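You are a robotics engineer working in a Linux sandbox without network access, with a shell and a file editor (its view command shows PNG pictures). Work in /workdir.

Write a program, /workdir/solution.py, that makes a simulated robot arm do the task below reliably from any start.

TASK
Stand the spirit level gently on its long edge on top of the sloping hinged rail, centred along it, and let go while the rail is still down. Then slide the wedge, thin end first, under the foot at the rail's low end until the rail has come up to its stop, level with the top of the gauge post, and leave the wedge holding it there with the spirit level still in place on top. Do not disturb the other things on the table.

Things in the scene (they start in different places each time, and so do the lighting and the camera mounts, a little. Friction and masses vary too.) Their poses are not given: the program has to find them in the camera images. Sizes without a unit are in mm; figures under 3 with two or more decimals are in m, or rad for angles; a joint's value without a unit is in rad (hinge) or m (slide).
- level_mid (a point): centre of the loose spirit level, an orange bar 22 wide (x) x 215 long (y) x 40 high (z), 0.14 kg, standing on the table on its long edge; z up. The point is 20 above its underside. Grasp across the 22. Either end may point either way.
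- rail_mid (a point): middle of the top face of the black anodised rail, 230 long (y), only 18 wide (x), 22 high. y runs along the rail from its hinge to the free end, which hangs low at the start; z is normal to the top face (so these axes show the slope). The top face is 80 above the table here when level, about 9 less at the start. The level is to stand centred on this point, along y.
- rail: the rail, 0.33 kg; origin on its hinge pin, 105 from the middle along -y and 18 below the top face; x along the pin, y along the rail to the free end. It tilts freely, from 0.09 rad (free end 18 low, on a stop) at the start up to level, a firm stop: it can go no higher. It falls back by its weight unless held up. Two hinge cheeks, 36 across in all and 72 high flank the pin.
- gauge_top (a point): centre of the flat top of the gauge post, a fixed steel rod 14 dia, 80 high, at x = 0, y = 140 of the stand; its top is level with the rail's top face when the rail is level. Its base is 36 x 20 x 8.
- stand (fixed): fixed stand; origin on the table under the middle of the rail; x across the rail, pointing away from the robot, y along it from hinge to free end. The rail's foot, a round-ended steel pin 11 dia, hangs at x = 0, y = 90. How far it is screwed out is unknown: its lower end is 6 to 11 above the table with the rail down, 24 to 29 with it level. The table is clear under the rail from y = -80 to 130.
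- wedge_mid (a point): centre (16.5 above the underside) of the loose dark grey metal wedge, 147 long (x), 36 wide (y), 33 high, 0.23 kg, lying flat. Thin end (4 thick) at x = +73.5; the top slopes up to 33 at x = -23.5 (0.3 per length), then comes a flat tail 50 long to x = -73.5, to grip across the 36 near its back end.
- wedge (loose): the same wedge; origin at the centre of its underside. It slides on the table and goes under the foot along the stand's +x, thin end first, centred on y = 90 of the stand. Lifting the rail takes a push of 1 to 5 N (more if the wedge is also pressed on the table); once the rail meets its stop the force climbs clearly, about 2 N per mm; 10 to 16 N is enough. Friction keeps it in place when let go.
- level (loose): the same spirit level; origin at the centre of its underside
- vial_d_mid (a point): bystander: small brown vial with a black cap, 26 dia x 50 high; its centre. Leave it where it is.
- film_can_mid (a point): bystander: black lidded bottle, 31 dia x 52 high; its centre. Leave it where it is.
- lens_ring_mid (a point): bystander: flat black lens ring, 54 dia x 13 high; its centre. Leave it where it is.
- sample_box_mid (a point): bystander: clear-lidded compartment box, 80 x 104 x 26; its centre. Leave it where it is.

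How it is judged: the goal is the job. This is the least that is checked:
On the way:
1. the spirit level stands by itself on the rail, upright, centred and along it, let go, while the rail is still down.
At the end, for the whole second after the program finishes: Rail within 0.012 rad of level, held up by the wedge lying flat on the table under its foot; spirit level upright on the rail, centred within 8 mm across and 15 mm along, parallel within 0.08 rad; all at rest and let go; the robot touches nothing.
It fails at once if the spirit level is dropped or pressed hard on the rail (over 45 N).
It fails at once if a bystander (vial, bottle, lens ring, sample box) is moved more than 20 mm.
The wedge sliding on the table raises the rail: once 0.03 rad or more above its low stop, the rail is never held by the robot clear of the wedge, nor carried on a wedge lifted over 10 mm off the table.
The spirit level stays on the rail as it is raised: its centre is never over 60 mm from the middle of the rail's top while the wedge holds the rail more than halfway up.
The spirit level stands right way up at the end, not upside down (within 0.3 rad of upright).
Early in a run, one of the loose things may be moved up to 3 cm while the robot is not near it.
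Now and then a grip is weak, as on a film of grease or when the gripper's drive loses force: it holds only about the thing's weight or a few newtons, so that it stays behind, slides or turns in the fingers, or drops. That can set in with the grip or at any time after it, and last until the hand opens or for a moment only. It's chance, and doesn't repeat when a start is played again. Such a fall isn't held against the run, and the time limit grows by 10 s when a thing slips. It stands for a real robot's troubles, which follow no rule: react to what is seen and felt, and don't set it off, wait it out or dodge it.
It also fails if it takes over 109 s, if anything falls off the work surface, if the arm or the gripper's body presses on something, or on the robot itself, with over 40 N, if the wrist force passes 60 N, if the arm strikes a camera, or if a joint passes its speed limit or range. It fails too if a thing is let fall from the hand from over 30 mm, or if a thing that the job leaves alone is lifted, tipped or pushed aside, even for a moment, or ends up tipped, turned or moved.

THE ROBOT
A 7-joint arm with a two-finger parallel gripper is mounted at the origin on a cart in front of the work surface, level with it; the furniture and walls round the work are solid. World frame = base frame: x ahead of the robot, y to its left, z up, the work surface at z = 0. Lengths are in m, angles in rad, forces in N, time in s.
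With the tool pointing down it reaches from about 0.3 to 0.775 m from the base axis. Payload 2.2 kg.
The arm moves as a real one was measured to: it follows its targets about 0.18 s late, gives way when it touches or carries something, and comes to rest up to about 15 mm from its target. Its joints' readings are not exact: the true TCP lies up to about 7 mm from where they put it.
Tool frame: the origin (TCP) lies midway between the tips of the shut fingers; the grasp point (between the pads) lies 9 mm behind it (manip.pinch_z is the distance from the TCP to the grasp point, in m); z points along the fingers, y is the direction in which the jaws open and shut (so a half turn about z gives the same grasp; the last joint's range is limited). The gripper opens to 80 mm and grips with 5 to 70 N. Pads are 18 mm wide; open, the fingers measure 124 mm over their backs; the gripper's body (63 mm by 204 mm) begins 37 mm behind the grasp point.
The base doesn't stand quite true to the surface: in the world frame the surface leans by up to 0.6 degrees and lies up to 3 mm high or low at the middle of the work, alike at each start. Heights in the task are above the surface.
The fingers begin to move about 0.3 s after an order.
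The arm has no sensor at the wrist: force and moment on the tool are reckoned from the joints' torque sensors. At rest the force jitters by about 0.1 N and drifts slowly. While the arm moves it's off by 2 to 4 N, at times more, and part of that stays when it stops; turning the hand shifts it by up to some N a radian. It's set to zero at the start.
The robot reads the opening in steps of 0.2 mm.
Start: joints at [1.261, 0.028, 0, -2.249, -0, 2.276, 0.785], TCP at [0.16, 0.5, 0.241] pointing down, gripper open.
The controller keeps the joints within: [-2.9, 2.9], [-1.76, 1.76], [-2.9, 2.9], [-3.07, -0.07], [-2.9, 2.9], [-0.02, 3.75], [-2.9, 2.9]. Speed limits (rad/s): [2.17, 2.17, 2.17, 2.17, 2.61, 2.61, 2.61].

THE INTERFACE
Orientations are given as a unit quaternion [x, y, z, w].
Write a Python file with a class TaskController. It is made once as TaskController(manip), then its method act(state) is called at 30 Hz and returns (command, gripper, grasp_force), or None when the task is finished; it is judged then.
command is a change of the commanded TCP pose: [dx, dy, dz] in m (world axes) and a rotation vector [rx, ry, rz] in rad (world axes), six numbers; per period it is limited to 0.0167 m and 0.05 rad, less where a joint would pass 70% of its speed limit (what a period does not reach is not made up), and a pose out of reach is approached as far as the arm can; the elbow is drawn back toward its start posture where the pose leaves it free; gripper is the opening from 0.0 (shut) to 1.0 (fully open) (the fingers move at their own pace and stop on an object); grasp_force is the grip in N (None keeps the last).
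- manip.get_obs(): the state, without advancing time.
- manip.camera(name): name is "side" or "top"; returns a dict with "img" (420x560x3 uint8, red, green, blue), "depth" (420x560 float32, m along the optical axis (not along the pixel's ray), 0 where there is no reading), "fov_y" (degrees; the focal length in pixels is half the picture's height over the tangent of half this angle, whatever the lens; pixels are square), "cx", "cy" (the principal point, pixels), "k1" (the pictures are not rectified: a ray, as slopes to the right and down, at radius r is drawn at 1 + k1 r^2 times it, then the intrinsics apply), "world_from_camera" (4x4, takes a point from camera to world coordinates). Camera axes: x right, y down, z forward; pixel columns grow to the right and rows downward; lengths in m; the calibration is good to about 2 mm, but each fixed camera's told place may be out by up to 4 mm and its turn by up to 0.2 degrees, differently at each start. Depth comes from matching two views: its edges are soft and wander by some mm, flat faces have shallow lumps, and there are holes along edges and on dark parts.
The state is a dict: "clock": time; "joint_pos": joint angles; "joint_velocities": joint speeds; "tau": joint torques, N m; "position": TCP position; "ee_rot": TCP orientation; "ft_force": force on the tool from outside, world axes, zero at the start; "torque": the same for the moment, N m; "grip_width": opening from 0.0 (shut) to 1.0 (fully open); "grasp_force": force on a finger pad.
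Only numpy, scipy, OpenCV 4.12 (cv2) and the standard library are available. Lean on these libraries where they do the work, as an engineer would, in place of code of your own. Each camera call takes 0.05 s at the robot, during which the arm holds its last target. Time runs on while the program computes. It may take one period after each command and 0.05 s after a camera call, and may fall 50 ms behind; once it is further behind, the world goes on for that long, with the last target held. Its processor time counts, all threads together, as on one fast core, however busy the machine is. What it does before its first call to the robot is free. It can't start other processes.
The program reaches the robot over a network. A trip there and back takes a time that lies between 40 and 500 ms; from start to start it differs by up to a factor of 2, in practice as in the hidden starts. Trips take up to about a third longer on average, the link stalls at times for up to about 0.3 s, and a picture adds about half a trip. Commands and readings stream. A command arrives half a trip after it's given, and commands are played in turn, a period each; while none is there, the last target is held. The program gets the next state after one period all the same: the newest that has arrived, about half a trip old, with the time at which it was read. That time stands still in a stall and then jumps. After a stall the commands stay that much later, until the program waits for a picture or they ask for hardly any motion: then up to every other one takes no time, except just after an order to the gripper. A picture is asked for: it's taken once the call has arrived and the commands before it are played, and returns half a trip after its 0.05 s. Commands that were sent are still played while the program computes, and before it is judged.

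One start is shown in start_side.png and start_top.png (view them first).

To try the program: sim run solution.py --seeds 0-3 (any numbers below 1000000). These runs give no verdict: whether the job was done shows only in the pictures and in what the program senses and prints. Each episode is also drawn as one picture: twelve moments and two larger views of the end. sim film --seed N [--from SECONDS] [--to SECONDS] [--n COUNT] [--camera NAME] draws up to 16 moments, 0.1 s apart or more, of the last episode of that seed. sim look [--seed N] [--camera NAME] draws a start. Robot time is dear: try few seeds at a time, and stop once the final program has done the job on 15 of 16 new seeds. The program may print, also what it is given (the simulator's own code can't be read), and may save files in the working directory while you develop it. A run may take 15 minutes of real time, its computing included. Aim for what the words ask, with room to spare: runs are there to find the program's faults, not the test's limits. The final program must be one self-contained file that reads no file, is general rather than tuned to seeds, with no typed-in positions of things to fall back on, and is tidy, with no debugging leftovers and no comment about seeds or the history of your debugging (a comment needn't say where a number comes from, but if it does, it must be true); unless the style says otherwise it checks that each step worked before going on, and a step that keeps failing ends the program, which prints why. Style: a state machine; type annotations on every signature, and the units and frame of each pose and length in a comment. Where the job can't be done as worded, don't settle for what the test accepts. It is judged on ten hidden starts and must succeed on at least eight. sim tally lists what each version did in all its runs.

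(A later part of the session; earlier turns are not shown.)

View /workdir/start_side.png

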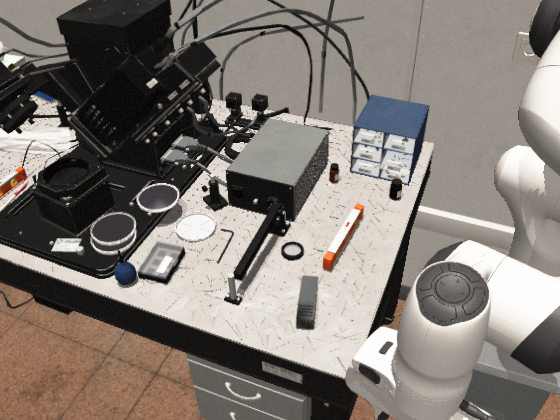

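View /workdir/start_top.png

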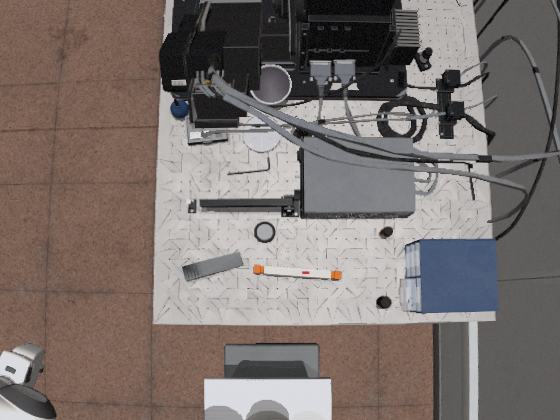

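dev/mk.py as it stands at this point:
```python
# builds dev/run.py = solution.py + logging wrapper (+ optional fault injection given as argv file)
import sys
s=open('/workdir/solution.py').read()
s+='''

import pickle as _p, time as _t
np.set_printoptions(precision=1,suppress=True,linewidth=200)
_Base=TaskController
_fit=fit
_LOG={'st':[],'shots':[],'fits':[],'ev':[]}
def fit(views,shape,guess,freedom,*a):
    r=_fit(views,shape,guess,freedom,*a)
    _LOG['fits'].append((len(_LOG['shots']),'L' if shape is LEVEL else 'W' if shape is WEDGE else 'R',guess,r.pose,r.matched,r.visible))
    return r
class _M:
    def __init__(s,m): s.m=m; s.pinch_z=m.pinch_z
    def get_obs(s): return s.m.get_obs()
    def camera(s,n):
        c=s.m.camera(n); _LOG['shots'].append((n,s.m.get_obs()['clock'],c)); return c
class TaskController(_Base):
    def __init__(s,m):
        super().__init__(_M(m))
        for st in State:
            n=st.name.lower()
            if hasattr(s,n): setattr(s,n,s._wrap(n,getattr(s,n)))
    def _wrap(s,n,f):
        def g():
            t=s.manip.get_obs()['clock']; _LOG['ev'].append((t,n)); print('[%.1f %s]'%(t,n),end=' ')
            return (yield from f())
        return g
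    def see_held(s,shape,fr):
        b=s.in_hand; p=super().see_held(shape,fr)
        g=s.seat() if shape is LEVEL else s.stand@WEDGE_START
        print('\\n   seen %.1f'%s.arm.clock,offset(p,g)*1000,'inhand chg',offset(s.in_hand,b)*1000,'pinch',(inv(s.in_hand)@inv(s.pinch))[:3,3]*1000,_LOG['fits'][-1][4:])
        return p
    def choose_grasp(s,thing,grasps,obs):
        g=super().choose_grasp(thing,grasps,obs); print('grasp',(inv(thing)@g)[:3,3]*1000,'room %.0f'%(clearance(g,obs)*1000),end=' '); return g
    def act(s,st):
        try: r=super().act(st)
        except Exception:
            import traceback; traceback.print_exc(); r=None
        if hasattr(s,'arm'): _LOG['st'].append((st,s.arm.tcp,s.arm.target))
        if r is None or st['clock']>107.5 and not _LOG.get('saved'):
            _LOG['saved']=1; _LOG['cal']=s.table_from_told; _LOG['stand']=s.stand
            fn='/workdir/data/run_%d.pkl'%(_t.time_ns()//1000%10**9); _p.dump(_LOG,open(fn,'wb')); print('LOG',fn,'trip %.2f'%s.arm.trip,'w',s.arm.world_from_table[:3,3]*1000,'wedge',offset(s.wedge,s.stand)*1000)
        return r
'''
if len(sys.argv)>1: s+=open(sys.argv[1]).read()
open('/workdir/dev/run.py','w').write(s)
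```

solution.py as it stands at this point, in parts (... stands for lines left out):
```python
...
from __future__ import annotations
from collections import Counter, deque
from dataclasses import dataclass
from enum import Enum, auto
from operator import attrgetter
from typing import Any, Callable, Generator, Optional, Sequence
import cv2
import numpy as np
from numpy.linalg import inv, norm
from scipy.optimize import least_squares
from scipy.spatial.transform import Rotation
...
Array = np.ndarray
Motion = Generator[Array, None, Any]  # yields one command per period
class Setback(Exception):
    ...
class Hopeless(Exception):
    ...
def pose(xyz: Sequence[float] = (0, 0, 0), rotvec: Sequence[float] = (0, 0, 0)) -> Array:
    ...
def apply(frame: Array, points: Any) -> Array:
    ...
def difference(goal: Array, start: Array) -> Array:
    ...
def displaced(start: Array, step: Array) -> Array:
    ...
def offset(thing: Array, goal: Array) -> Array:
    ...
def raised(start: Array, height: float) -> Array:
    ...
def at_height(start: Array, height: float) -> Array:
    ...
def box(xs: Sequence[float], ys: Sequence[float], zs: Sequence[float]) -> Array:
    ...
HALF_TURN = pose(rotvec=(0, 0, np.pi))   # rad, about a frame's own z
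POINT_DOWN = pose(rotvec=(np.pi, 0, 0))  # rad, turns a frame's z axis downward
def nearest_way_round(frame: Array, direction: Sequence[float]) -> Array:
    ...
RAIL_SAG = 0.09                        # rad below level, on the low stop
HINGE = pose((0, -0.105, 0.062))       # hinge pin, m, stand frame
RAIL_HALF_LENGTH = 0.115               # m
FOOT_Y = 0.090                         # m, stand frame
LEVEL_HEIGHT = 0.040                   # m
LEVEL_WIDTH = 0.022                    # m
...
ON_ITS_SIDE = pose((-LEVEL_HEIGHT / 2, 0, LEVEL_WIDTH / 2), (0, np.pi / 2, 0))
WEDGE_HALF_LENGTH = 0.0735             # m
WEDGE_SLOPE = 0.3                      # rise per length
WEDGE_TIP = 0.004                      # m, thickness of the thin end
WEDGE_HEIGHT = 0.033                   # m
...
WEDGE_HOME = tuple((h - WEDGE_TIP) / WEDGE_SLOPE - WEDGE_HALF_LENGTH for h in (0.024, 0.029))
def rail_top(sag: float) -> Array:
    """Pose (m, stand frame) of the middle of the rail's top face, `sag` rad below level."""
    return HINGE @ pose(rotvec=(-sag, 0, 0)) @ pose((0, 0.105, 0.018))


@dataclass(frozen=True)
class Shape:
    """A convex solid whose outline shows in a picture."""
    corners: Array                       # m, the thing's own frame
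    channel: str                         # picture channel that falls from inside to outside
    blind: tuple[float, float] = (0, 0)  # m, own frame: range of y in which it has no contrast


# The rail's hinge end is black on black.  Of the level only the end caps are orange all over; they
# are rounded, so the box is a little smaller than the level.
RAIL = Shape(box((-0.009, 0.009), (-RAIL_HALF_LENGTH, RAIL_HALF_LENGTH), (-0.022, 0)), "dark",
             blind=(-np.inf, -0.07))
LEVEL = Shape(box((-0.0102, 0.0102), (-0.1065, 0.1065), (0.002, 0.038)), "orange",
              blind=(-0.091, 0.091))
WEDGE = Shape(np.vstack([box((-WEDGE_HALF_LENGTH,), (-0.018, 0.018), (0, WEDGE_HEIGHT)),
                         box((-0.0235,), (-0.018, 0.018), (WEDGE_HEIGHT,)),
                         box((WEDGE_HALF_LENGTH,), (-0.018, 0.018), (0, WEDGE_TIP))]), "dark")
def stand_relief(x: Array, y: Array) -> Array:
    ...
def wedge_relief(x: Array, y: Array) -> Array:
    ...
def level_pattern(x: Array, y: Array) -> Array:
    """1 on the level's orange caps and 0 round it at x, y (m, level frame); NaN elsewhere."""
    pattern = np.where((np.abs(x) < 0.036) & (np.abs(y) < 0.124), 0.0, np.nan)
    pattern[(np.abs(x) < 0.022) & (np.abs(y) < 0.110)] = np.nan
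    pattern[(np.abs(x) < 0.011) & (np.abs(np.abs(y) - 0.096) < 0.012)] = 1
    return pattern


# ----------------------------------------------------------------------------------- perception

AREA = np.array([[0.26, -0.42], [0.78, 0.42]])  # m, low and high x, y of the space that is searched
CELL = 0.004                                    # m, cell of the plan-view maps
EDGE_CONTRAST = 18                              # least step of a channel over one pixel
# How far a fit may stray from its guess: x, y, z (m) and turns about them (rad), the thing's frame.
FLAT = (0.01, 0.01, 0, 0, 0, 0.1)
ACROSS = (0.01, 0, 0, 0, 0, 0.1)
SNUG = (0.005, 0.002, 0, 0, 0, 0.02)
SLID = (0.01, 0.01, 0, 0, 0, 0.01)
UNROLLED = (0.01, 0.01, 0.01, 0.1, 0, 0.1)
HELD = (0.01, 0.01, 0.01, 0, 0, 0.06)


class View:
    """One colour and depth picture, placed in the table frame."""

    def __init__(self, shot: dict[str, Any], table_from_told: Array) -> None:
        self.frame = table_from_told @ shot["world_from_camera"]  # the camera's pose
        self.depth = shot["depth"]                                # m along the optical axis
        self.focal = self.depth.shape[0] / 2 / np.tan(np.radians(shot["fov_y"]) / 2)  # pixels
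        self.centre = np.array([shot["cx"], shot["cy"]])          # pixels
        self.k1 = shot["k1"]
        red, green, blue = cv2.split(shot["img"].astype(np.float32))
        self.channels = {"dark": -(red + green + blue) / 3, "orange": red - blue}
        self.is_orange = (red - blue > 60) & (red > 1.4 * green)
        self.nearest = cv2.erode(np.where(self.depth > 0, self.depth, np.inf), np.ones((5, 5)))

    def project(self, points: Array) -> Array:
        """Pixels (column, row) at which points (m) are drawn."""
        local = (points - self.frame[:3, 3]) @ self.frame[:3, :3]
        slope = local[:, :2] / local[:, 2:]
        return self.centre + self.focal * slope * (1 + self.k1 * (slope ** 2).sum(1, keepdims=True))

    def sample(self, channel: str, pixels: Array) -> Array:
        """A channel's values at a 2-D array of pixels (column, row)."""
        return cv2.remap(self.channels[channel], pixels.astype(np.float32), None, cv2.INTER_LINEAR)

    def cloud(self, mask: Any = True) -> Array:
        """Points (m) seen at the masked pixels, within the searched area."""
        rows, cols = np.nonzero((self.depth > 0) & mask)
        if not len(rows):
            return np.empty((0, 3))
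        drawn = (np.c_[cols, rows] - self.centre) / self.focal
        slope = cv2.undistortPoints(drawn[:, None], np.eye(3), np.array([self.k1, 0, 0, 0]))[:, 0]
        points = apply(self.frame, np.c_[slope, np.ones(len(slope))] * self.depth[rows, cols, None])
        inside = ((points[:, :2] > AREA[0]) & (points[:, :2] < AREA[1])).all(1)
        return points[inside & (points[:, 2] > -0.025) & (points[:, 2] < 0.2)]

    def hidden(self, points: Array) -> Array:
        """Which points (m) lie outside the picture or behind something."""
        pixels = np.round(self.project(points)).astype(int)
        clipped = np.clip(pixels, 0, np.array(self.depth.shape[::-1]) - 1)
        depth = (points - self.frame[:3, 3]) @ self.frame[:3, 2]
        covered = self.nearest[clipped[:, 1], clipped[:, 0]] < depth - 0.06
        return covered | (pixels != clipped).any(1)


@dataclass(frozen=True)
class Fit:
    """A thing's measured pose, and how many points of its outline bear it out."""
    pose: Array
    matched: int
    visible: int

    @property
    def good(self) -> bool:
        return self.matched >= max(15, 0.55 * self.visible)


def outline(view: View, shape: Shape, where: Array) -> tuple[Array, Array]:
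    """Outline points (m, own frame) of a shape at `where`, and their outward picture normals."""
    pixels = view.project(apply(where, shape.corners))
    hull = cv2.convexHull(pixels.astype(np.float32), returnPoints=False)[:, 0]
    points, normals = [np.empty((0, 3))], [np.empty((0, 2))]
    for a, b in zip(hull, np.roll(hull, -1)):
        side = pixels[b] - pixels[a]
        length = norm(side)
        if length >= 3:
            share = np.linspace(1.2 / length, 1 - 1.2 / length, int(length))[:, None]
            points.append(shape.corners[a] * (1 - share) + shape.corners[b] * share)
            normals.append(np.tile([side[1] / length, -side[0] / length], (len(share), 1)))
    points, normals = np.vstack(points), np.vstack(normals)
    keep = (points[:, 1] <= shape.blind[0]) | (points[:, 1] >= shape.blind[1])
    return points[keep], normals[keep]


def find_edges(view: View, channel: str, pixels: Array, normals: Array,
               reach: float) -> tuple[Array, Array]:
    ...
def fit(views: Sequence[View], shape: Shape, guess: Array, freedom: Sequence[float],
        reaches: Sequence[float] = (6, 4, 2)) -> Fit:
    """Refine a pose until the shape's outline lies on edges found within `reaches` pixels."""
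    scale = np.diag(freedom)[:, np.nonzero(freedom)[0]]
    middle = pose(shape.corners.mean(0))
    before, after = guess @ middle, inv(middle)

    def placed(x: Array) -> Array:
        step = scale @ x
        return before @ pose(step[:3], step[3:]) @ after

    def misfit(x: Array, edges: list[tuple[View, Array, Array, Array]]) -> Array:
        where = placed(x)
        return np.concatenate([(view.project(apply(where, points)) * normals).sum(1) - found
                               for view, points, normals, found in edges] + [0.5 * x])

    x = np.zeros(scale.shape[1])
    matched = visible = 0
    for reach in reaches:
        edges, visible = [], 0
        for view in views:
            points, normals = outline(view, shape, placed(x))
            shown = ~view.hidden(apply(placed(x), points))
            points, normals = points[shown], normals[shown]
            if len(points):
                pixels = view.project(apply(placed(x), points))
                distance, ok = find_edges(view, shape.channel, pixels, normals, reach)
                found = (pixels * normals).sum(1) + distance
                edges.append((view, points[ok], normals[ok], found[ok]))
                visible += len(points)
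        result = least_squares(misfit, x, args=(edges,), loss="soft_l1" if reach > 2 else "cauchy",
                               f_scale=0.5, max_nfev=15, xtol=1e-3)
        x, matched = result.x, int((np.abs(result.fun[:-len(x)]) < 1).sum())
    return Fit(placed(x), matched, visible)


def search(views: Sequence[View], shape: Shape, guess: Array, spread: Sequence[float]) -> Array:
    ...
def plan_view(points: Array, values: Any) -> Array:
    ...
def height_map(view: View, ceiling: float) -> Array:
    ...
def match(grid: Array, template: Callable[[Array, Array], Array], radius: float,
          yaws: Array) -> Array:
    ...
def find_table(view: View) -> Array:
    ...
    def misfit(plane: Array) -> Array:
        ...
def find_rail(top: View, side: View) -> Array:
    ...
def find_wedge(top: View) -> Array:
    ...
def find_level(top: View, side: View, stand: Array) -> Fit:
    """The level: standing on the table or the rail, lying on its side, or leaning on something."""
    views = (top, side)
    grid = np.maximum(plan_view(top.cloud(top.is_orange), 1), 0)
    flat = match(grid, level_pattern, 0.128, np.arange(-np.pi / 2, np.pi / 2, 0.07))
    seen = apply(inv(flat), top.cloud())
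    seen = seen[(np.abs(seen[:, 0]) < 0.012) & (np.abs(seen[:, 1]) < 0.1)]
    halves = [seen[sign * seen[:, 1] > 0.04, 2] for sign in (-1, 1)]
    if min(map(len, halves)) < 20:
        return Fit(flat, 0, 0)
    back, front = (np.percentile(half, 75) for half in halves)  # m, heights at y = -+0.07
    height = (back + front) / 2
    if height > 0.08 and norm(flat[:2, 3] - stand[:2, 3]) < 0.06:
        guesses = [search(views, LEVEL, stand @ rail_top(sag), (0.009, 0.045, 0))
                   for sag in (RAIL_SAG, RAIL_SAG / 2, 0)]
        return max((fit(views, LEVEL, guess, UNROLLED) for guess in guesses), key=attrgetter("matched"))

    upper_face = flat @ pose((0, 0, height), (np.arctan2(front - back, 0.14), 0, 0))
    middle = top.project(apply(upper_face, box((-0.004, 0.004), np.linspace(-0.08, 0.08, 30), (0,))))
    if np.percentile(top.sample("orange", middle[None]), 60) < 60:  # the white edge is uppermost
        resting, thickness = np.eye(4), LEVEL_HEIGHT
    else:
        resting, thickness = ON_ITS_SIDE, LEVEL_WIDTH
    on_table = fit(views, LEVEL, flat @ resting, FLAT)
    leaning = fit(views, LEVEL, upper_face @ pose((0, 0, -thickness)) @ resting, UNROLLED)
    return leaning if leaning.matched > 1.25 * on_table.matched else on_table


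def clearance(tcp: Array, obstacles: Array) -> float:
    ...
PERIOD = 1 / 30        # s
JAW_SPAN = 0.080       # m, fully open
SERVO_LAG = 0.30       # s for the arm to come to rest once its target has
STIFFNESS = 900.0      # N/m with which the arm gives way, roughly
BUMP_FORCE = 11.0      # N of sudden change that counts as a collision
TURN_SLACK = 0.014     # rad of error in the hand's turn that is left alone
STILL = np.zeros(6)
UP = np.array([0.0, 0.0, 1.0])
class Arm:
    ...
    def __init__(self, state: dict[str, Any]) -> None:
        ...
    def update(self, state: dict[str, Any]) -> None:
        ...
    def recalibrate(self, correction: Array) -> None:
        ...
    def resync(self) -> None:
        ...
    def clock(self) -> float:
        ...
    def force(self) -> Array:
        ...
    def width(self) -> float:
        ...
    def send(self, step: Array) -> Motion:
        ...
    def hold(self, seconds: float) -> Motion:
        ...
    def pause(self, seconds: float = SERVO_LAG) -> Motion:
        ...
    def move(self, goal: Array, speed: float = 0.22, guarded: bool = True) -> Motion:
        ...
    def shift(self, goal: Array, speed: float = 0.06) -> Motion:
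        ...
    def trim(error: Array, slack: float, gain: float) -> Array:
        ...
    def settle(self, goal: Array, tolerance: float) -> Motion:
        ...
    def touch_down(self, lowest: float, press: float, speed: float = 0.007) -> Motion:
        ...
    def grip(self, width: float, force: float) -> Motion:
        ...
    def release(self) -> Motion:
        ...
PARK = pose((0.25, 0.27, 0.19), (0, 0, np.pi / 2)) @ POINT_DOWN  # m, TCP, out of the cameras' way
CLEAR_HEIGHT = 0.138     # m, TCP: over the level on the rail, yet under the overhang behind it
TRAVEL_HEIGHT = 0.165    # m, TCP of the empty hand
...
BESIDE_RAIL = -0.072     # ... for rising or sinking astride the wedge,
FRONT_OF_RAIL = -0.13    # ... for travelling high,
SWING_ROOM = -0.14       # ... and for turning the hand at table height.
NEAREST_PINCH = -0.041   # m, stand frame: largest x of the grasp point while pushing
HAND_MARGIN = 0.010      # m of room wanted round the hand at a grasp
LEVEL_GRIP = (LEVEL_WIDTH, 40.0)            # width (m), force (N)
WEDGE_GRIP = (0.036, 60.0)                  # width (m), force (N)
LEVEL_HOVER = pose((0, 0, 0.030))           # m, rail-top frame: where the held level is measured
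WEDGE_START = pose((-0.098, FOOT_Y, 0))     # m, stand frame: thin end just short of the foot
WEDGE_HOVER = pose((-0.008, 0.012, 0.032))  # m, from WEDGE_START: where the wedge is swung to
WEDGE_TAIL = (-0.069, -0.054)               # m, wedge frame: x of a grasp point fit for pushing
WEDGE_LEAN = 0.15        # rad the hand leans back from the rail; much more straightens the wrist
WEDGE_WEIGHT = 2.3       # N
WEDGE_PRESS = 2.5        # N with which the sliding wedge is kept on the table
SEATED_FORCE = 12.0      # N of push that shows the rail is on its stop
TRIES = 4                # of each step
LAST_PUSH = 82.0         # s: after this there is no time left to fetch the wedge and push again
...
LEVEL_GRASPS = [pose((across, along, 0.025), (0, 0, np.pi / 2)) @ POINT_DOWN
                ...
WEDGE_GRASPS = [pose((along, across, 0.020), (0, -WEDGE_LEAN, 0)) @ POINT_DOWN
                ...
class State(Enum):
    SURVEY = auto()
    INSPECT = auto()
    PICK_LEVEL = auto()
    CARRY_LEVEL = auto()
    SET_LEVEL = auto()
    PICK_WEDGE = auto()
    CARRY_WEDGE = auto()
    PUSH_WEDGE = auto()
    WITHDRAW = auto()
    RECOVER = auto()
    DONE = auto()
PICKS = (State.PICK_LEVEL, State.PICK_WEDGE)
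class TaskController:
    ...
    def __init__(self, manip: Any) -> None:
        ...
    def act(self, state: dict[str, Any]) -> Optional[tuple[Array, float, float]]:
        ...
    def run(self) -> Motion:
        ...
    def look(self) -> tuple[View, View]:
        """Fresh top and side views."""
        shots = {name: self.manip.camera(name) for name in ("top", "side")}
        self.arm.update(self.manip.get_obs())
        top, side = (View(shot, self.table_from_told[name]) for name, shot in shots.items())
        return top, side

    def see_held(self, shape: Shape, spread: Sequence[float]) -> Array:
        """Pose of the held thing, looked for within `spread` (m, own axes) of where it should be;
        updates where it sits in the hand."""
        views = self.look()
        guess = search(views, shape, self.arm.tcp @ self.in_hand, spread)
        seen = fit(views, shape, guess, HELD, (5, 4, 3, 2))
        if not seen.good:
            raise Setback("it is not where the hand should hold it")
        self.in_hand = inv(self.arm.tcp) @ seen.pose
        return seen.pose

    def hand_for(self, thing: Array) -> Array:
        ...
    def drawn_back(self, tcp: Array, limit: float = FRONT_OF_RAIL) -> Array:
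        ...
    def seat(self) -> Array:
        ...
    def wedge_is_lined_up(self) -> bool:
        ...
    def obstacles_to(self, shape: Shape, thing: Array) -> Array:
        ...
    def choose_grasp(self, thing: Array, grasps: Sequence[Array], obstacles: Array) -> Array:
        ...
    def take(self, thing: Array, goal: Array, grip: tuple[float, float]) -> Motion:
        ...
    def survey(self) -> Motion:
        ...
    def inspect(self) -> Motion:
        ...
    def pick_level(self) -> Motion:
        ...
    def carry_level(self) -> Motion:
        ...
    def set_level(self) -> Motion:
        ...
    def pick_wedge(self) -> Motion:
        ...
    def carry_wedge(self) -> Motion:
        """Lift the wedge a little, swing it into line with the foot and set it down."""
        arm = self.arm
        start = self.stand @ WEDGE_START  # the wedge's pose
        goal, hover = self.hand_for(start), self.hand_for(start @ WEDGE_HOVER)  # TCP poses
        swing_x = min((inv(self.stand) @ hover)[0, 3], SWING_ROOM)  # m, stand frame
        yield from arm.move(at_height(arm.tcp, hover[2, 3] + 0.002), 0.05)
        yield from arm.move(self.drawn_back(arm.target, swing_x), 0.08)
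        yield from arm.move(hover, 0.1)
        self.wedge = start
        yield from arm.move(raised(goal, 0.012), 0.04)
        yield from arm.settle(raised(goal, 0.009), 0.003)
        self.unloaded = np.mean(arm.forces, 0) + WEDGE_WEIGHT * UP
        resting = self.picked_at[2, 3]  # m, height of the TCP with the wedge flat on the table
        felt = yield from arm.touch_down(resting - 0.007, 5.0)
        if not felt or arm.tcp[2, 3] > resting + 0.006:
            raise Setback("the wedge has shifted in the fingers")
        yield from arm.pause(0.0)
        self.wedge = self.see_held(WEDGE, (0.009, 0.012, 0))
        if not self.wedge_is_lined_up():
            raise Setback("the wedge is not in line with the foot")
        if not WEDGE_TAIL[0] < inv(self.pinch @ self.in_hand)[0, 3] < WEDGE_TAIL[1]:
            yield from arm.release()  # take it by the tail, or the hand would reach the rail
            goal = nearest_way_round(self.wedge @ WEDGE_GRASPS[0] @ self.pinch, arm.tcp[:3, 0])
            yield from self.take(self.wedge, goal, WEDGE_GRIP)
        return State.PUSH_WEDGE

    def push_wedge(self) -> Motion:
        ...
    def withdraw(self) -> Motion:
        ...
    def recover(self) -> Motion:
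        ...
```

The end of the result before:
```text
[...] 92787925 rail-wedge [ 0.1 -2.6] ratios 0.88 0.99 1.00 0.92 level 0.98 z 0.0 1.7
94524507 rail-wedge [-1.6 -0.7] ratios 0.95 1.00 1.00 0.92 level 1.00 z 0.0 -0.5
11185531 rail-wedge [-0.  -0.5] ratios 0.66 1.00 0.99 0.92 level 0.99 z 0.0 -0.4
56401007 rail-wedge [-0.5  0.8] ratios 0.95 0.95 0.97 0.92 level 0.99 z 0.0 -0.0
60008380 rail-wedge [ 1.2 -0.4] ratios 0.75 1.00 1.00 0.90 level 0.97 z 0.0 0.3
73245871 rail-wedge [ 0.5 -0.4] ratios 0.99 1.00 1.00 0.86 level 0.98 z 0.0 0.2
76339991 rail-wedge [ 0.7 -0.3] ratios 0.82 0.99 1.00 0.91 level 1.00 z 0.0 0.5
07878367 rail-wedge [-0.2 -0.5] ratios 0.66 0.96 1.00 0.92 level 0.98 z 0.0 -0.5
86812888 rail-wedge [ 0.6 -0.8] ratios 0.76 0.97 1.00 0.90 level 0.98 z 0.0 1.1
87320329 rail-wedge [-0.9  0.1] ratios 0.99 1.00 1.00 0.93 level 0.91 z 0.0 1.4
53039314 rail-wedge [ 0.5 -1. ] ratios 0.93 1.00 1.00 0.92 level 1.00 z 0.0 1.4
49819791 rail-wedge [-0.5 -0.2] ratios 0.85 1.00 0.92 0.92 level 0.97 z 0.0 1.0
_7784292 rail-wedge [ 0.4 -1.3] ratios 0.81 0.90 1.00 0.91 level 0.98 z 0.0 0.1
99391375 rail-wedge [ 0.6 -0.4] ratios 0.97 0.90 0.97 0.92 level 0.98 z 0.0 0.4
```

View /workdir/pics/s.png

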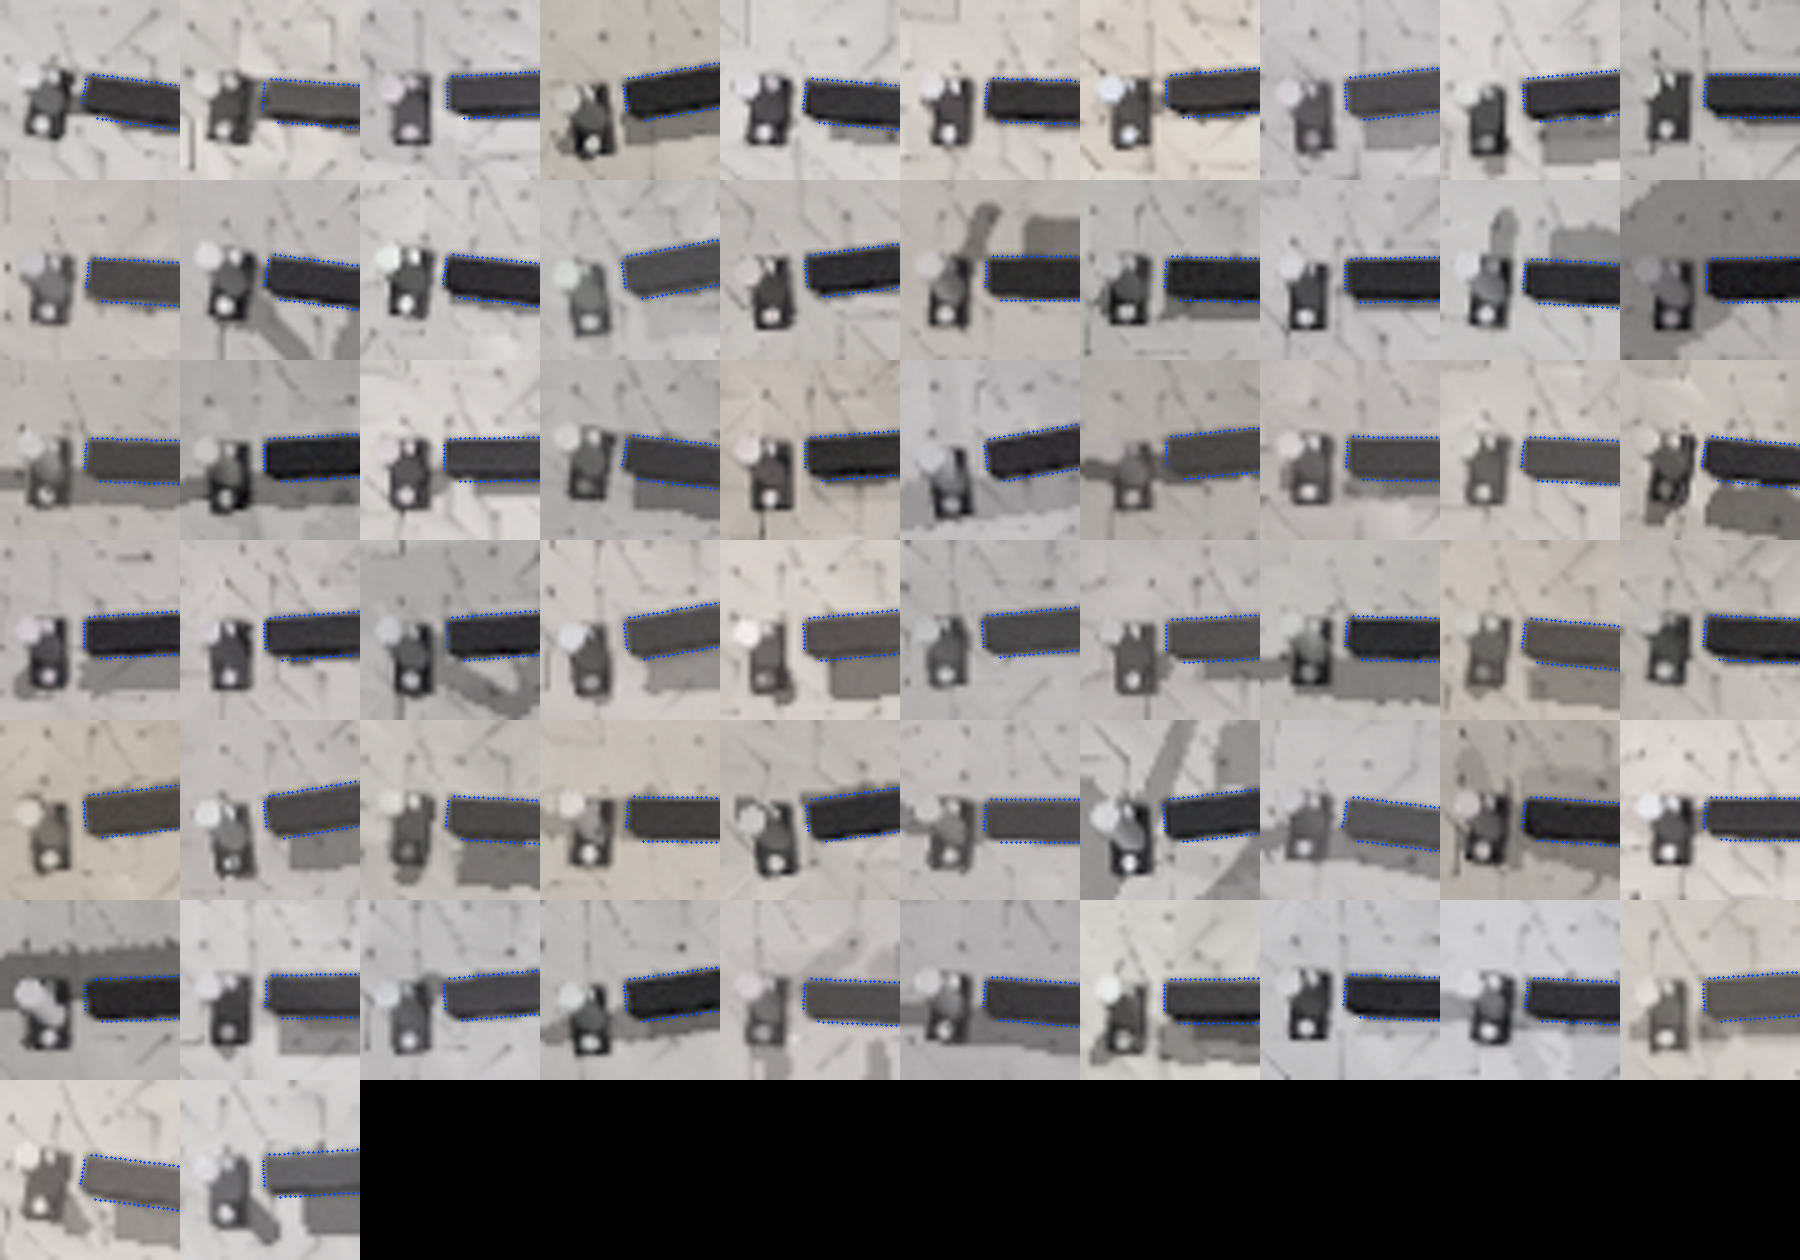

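```bash
cd /workdir; python3 - <<'E'
exec(open('/workdir/dev/ed.py').read())
rep('''range of y in which it has no contrast
''','''range of y in which it has no contrast
    support: float = 0.55                # share of the visible outline that must be found
''')
rep("# are rounded, so the box is a little smaller than the level.","# are rounded, so the box is a little smaller than the level.  The wedge can be as grey as its shadow.")
rep('''(0, WEDGE_TIP))]), "dark")''','''(0, WEDGE_TIP))]), "dark",
              support=0.42)''')
between("    visible: int\n","def outline(","    good: bool\n\n\n")
rep('''"""A thing's measured pose, and how many points of its outline bear it out."""''','''"""A thing's measured pose, how many outline points bear it out, and whether that is enough."""''')
rep("return Fit(placed(x), matched, visible)","return Fit(placed(x), matched, matched >= max(15, shape.support * visible))")
rep("return Fit(flat, 0, 0)","return Fit(flat, 0, False)")
rep("def see_held(self, shape: Shape, spread: Sequence[float]) -> Array:","def see_held(self, shape: Shape, spread: Sequence[float], freedom: Sequence[float] = HELD) -> Array:")
rep("guess, HELD, (5, 4, 3, 2))","guess, freedom, (5, 4, 3, 2))")
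rep("self.see_held(WEDGE, (0.009, 0.012, 0))","self.see_held(WEDGE, (0.009, 0.012, 0), FLAT)")
rep("    def see_held(self, shape: Shape, spread: Sequence[float], freedom: Sequence[float] = HELD) -> Array:","    def see_held(self, shape: Shape, spread: Sequence[float],\n                 freedom: Sequence[float] = HELD) -> Array:")
save()
m=open('dev/mk.py').read()
m=m.replace("r.visible","int(r.good)").replace("def see_held(s,shape,fr):","def see_held(s,shape,*fr):").replace("super().see_held(shape,fr)","super().see_held(shape,*fr)")
open('dev/mk.py','w').write(m)
E
python3 dev/mk.py; sim run dev/run.py --seeds 100,102,106,1 | grep -vE "^ *$|printed|drawn"
```

```text
seed 100: ran (71.18 s, 2.64 s of it while the program computed)
  peaks (forces smoothed over 0.04 s; joint_speed as a share of its limit): {'wrist_N': 14.84, 'joint_speed': 0.55}
    [0.0 survey] [2.0 inspect] [3.1 pick_level] grasp [-0.   0.  16.2] room 26 [9.9 carry_level] CARRY_LEVEL: it slipped out of the fingers
    [10.9 recover] [12.7 withdraw] [15.6 inspect] [16.8 pick_level] grasp [ 0.   0.  16.2] room 20 [23.6 carry_level] [27.6 set_level] 
       seen 28.3 [-10.3   0.2  28.   -2.5 -10.4 -25.2] inhand chg [-6.1  0.8 -0.6 -0.  -0.  -2.4] pinch [ 6.1 -0.5 28.1] (60, 1)
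       seen 32.7 [ -1.5  -1.5   1.9 -10.5   9.9   2.3] inhand chg [-0.2  0.1  0.2 -0.   0.  -2.7] pinch [ 6.3 -0.7 27.9] (63, 1)
    [34.0 withdraw] [36.9 inspect] Level on the rail: -0.9 mm across, 0.1 mm along, turned 0.003 rad, tilted -0.091 rad
    [38.1 pick_wedge] grasp [-57.7   0.   11.3] room 110 [43.1 carry_wedge] 
       seen 52.1 [  0.3  -5.    0.6   9.7  -2.7 -16.2] inhand chg [ -2.7  -5.9  -0.    0.    0.  -14.9] pinch [-56.2   5.1  22.6] (141, 1)
    [52.1 push_wedge] [64.4 withdraw] [68.5 inspect] Level on the rail: -0.3 mm across, -1.5 mm along, turned 0.008 rad, tilted 0.002 rad
    Done after 69.2 s
    LOG /workdir/data/run_249780952.pkl trip 0.18 w [ 6.3 -0.8 -0.8] wedge [ 5.2 92.5  0.  -0.   0.   5.8]
seed 102: ran (63.83 s, 2.18 s of it while the program computed)
  peaks (forces smoothed over 0.04 s; joint_speed as a share of its limit): {'wrist_N': 15.01, 'joint_speed': 0.56}
    [0.0 survey] [2.1 inspect] [3.4 pick_level] grasp [ 0.   0.  16.2] room 25 The level has been moved
    grasp [-0.  -0.  16.2] room 45 [11.8 carry_level] [15.9 set_level] 
       seen 16.7 [ -7.5   2.   29.4  -4.5  -8.8 -30.1] inhand chg [-2.9  2.   1.3 -0.  -0.  -7.5] pinch [ 3.  -3.8 24.6] (62, 1)
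       seen 21.5 [-2.3 -1.6  2.  -8.7 12.8 -0.2] inhand chg [-0.4 -0.3 -0.6  0.  -0.  -4.3] pinch [ 3.4 -3.5 25.2] (58, 1)
    [22.9 withdraw] [26.0 inspect] Level on the rail: -1.7 mm across, -0.2 mm along, turned 0.002 rad, tilted -0.089 rad
    [27.3 pick_wedge] grasp [-57.7   0.   11.3] room 31 The grip is weak; opening the hand
    [34.9 carry_wedge] 
       seen 44.9 [  6.3  -2.4   0.3   8.1  -8.7 -25.2] inhand chg [ 0.8 -4.1  0.   0.  -0.  -6.7] pinch [-61.    3.7  22.3] (139, 1)
    [44.9 push_wedge] [56.7 withdraw] [61.0 inspect] Level on the rail: -1.5 mm across, -1.5 mm along, turned 0.002 rad, tilted 0.004 rad
    Done after 61.8 s
    LOG /workdir/data/run_220790832.pkl trip 0.23 w [3.4 0.1 0.5] wedge [  3.1  91.    0.   -0.   -0.  -10.9]
seed 106: ran (63.85 s, 2.17 s of it while the program computed)
  peaks (forces smoothed over 0.04 s; joint_speed as a share of its limit): {'wrist_N': 17.47, 'joint_speed': 0.54}
    [0.0 survey] [2.4 inspect] [3.9 pick_level] grasp [ 0.   0.  16.2] room 14 [11.7 carry_level] [15.7 set_level] 
       seen 16.8 [-10.8  -1.3  29.   -4.9  -9.1 -17.3] inhand chg [-6.4 -0.9  0.9  0.  -0.  -7.8] pinch [ 6.4 -0.6 26.6] (65, 1)
       seen 22.4 [ -0.9  -0.3   1.7  -6.3   9.4 -11.3] inhand chg [-0.  -0.1 -0.  -0.   0.  -2.4] pinch [ 6.4 -0.5 26.7] (61, 1)
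    [23.9 withdraw] [27.0 inspect] Level on the rail: -0.2 mm across, 1.3 mm along, turned -0.006 rad, tilted -0.090 rad
    [28.6 pick_wedge] grasp [-57.7   0.   11.3] room 20 [34.7 carry_wedge] 
       seen 44.2 [  3.8  -3.3   1.2   7.3  -4.6 -44.7] inhand chg [ -0.4  -4.3  -0.    0.   -0.  -39.1] pinch [-57.7   2.   22.1] (182, 1)
    [44.2 push_wedge] [56.0 withdraw] [60.7 inspect] Level on the rail: 0.0 mm across, -0.3 mm along, turned -0.005 rad, tilted 0.002 rad
    Done after 61.8 s
    LOG /workdir/data/run_224503477.pkl trip 0.24 w [ 6.4  0.7 -1.6] wedge [ 4.6 90.2 -0.   0.  -0.  10.8]
seed 1: ran (69.78 s, 2.17 s of it while the program computed)
  peaks (forces smoothed over 0.04 s; joint_speed as a share of its limit): {'wrist_N': 14.47, 'joint_speed': 0.55}
    [0.0 survey] [2.3 inspect] [3.8 pick_level] grasp [ 0.   0.  16.2] room 19 The level has been moved
    grasp [ 0.   0.  16.2] room 26 [12.7 carry_level] [17.3 set_level] 
       seen 18.3 [ -9.5  -1.   27.9  -8.6  -9.8 -15.4] inhand chg [-5.2 -0.  -0.6  0.  -0.  -5.4] pinch [ 5.2 -1.6 26.4] (61, 1)
       seen 23.3 [-2.1 -0.2  0.4 -3.8 14.7 -7.7] inhand chg [ 0.1 -0.2 -0.2 -0.   0.   0.2] pinch [ 5.1 -1.4 26.6] (57, 1)
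    [24.8 withdraw] [27.9 inspect] Level on the rail: -2.3 mm across, 0.8 mm along, turned -0.012 rad, tilted -0.100 rad
    [29.3 pick_wedge] grasp [-33.7  -0.   11.3] room 13 [34.9 carry_wedge] 
       seen 45.6 [ 5.1  1.1  1.1  6.6 -6.   0.9] inhand chg [ 1.2  0.4 -0.  -0.  -0.   6.8] pinch [-35.7  -0.1  22. ] (159, 1)
    [50.5 push_wedge] [62.2 withdraw] [66.8 inspect] Level on the rail: -2.4 mm across, -1.0 mm along, turned -0.015 rad, tilted -0.011 rad
    Done after 67.8 s
    LOG /workdir/data/run_224275142.pkl trip 0.28 w [ 5.1  0.7 -2.7] wedge [ 4.5 90.6  0.   0.   0.  -9.3]
4 run
```

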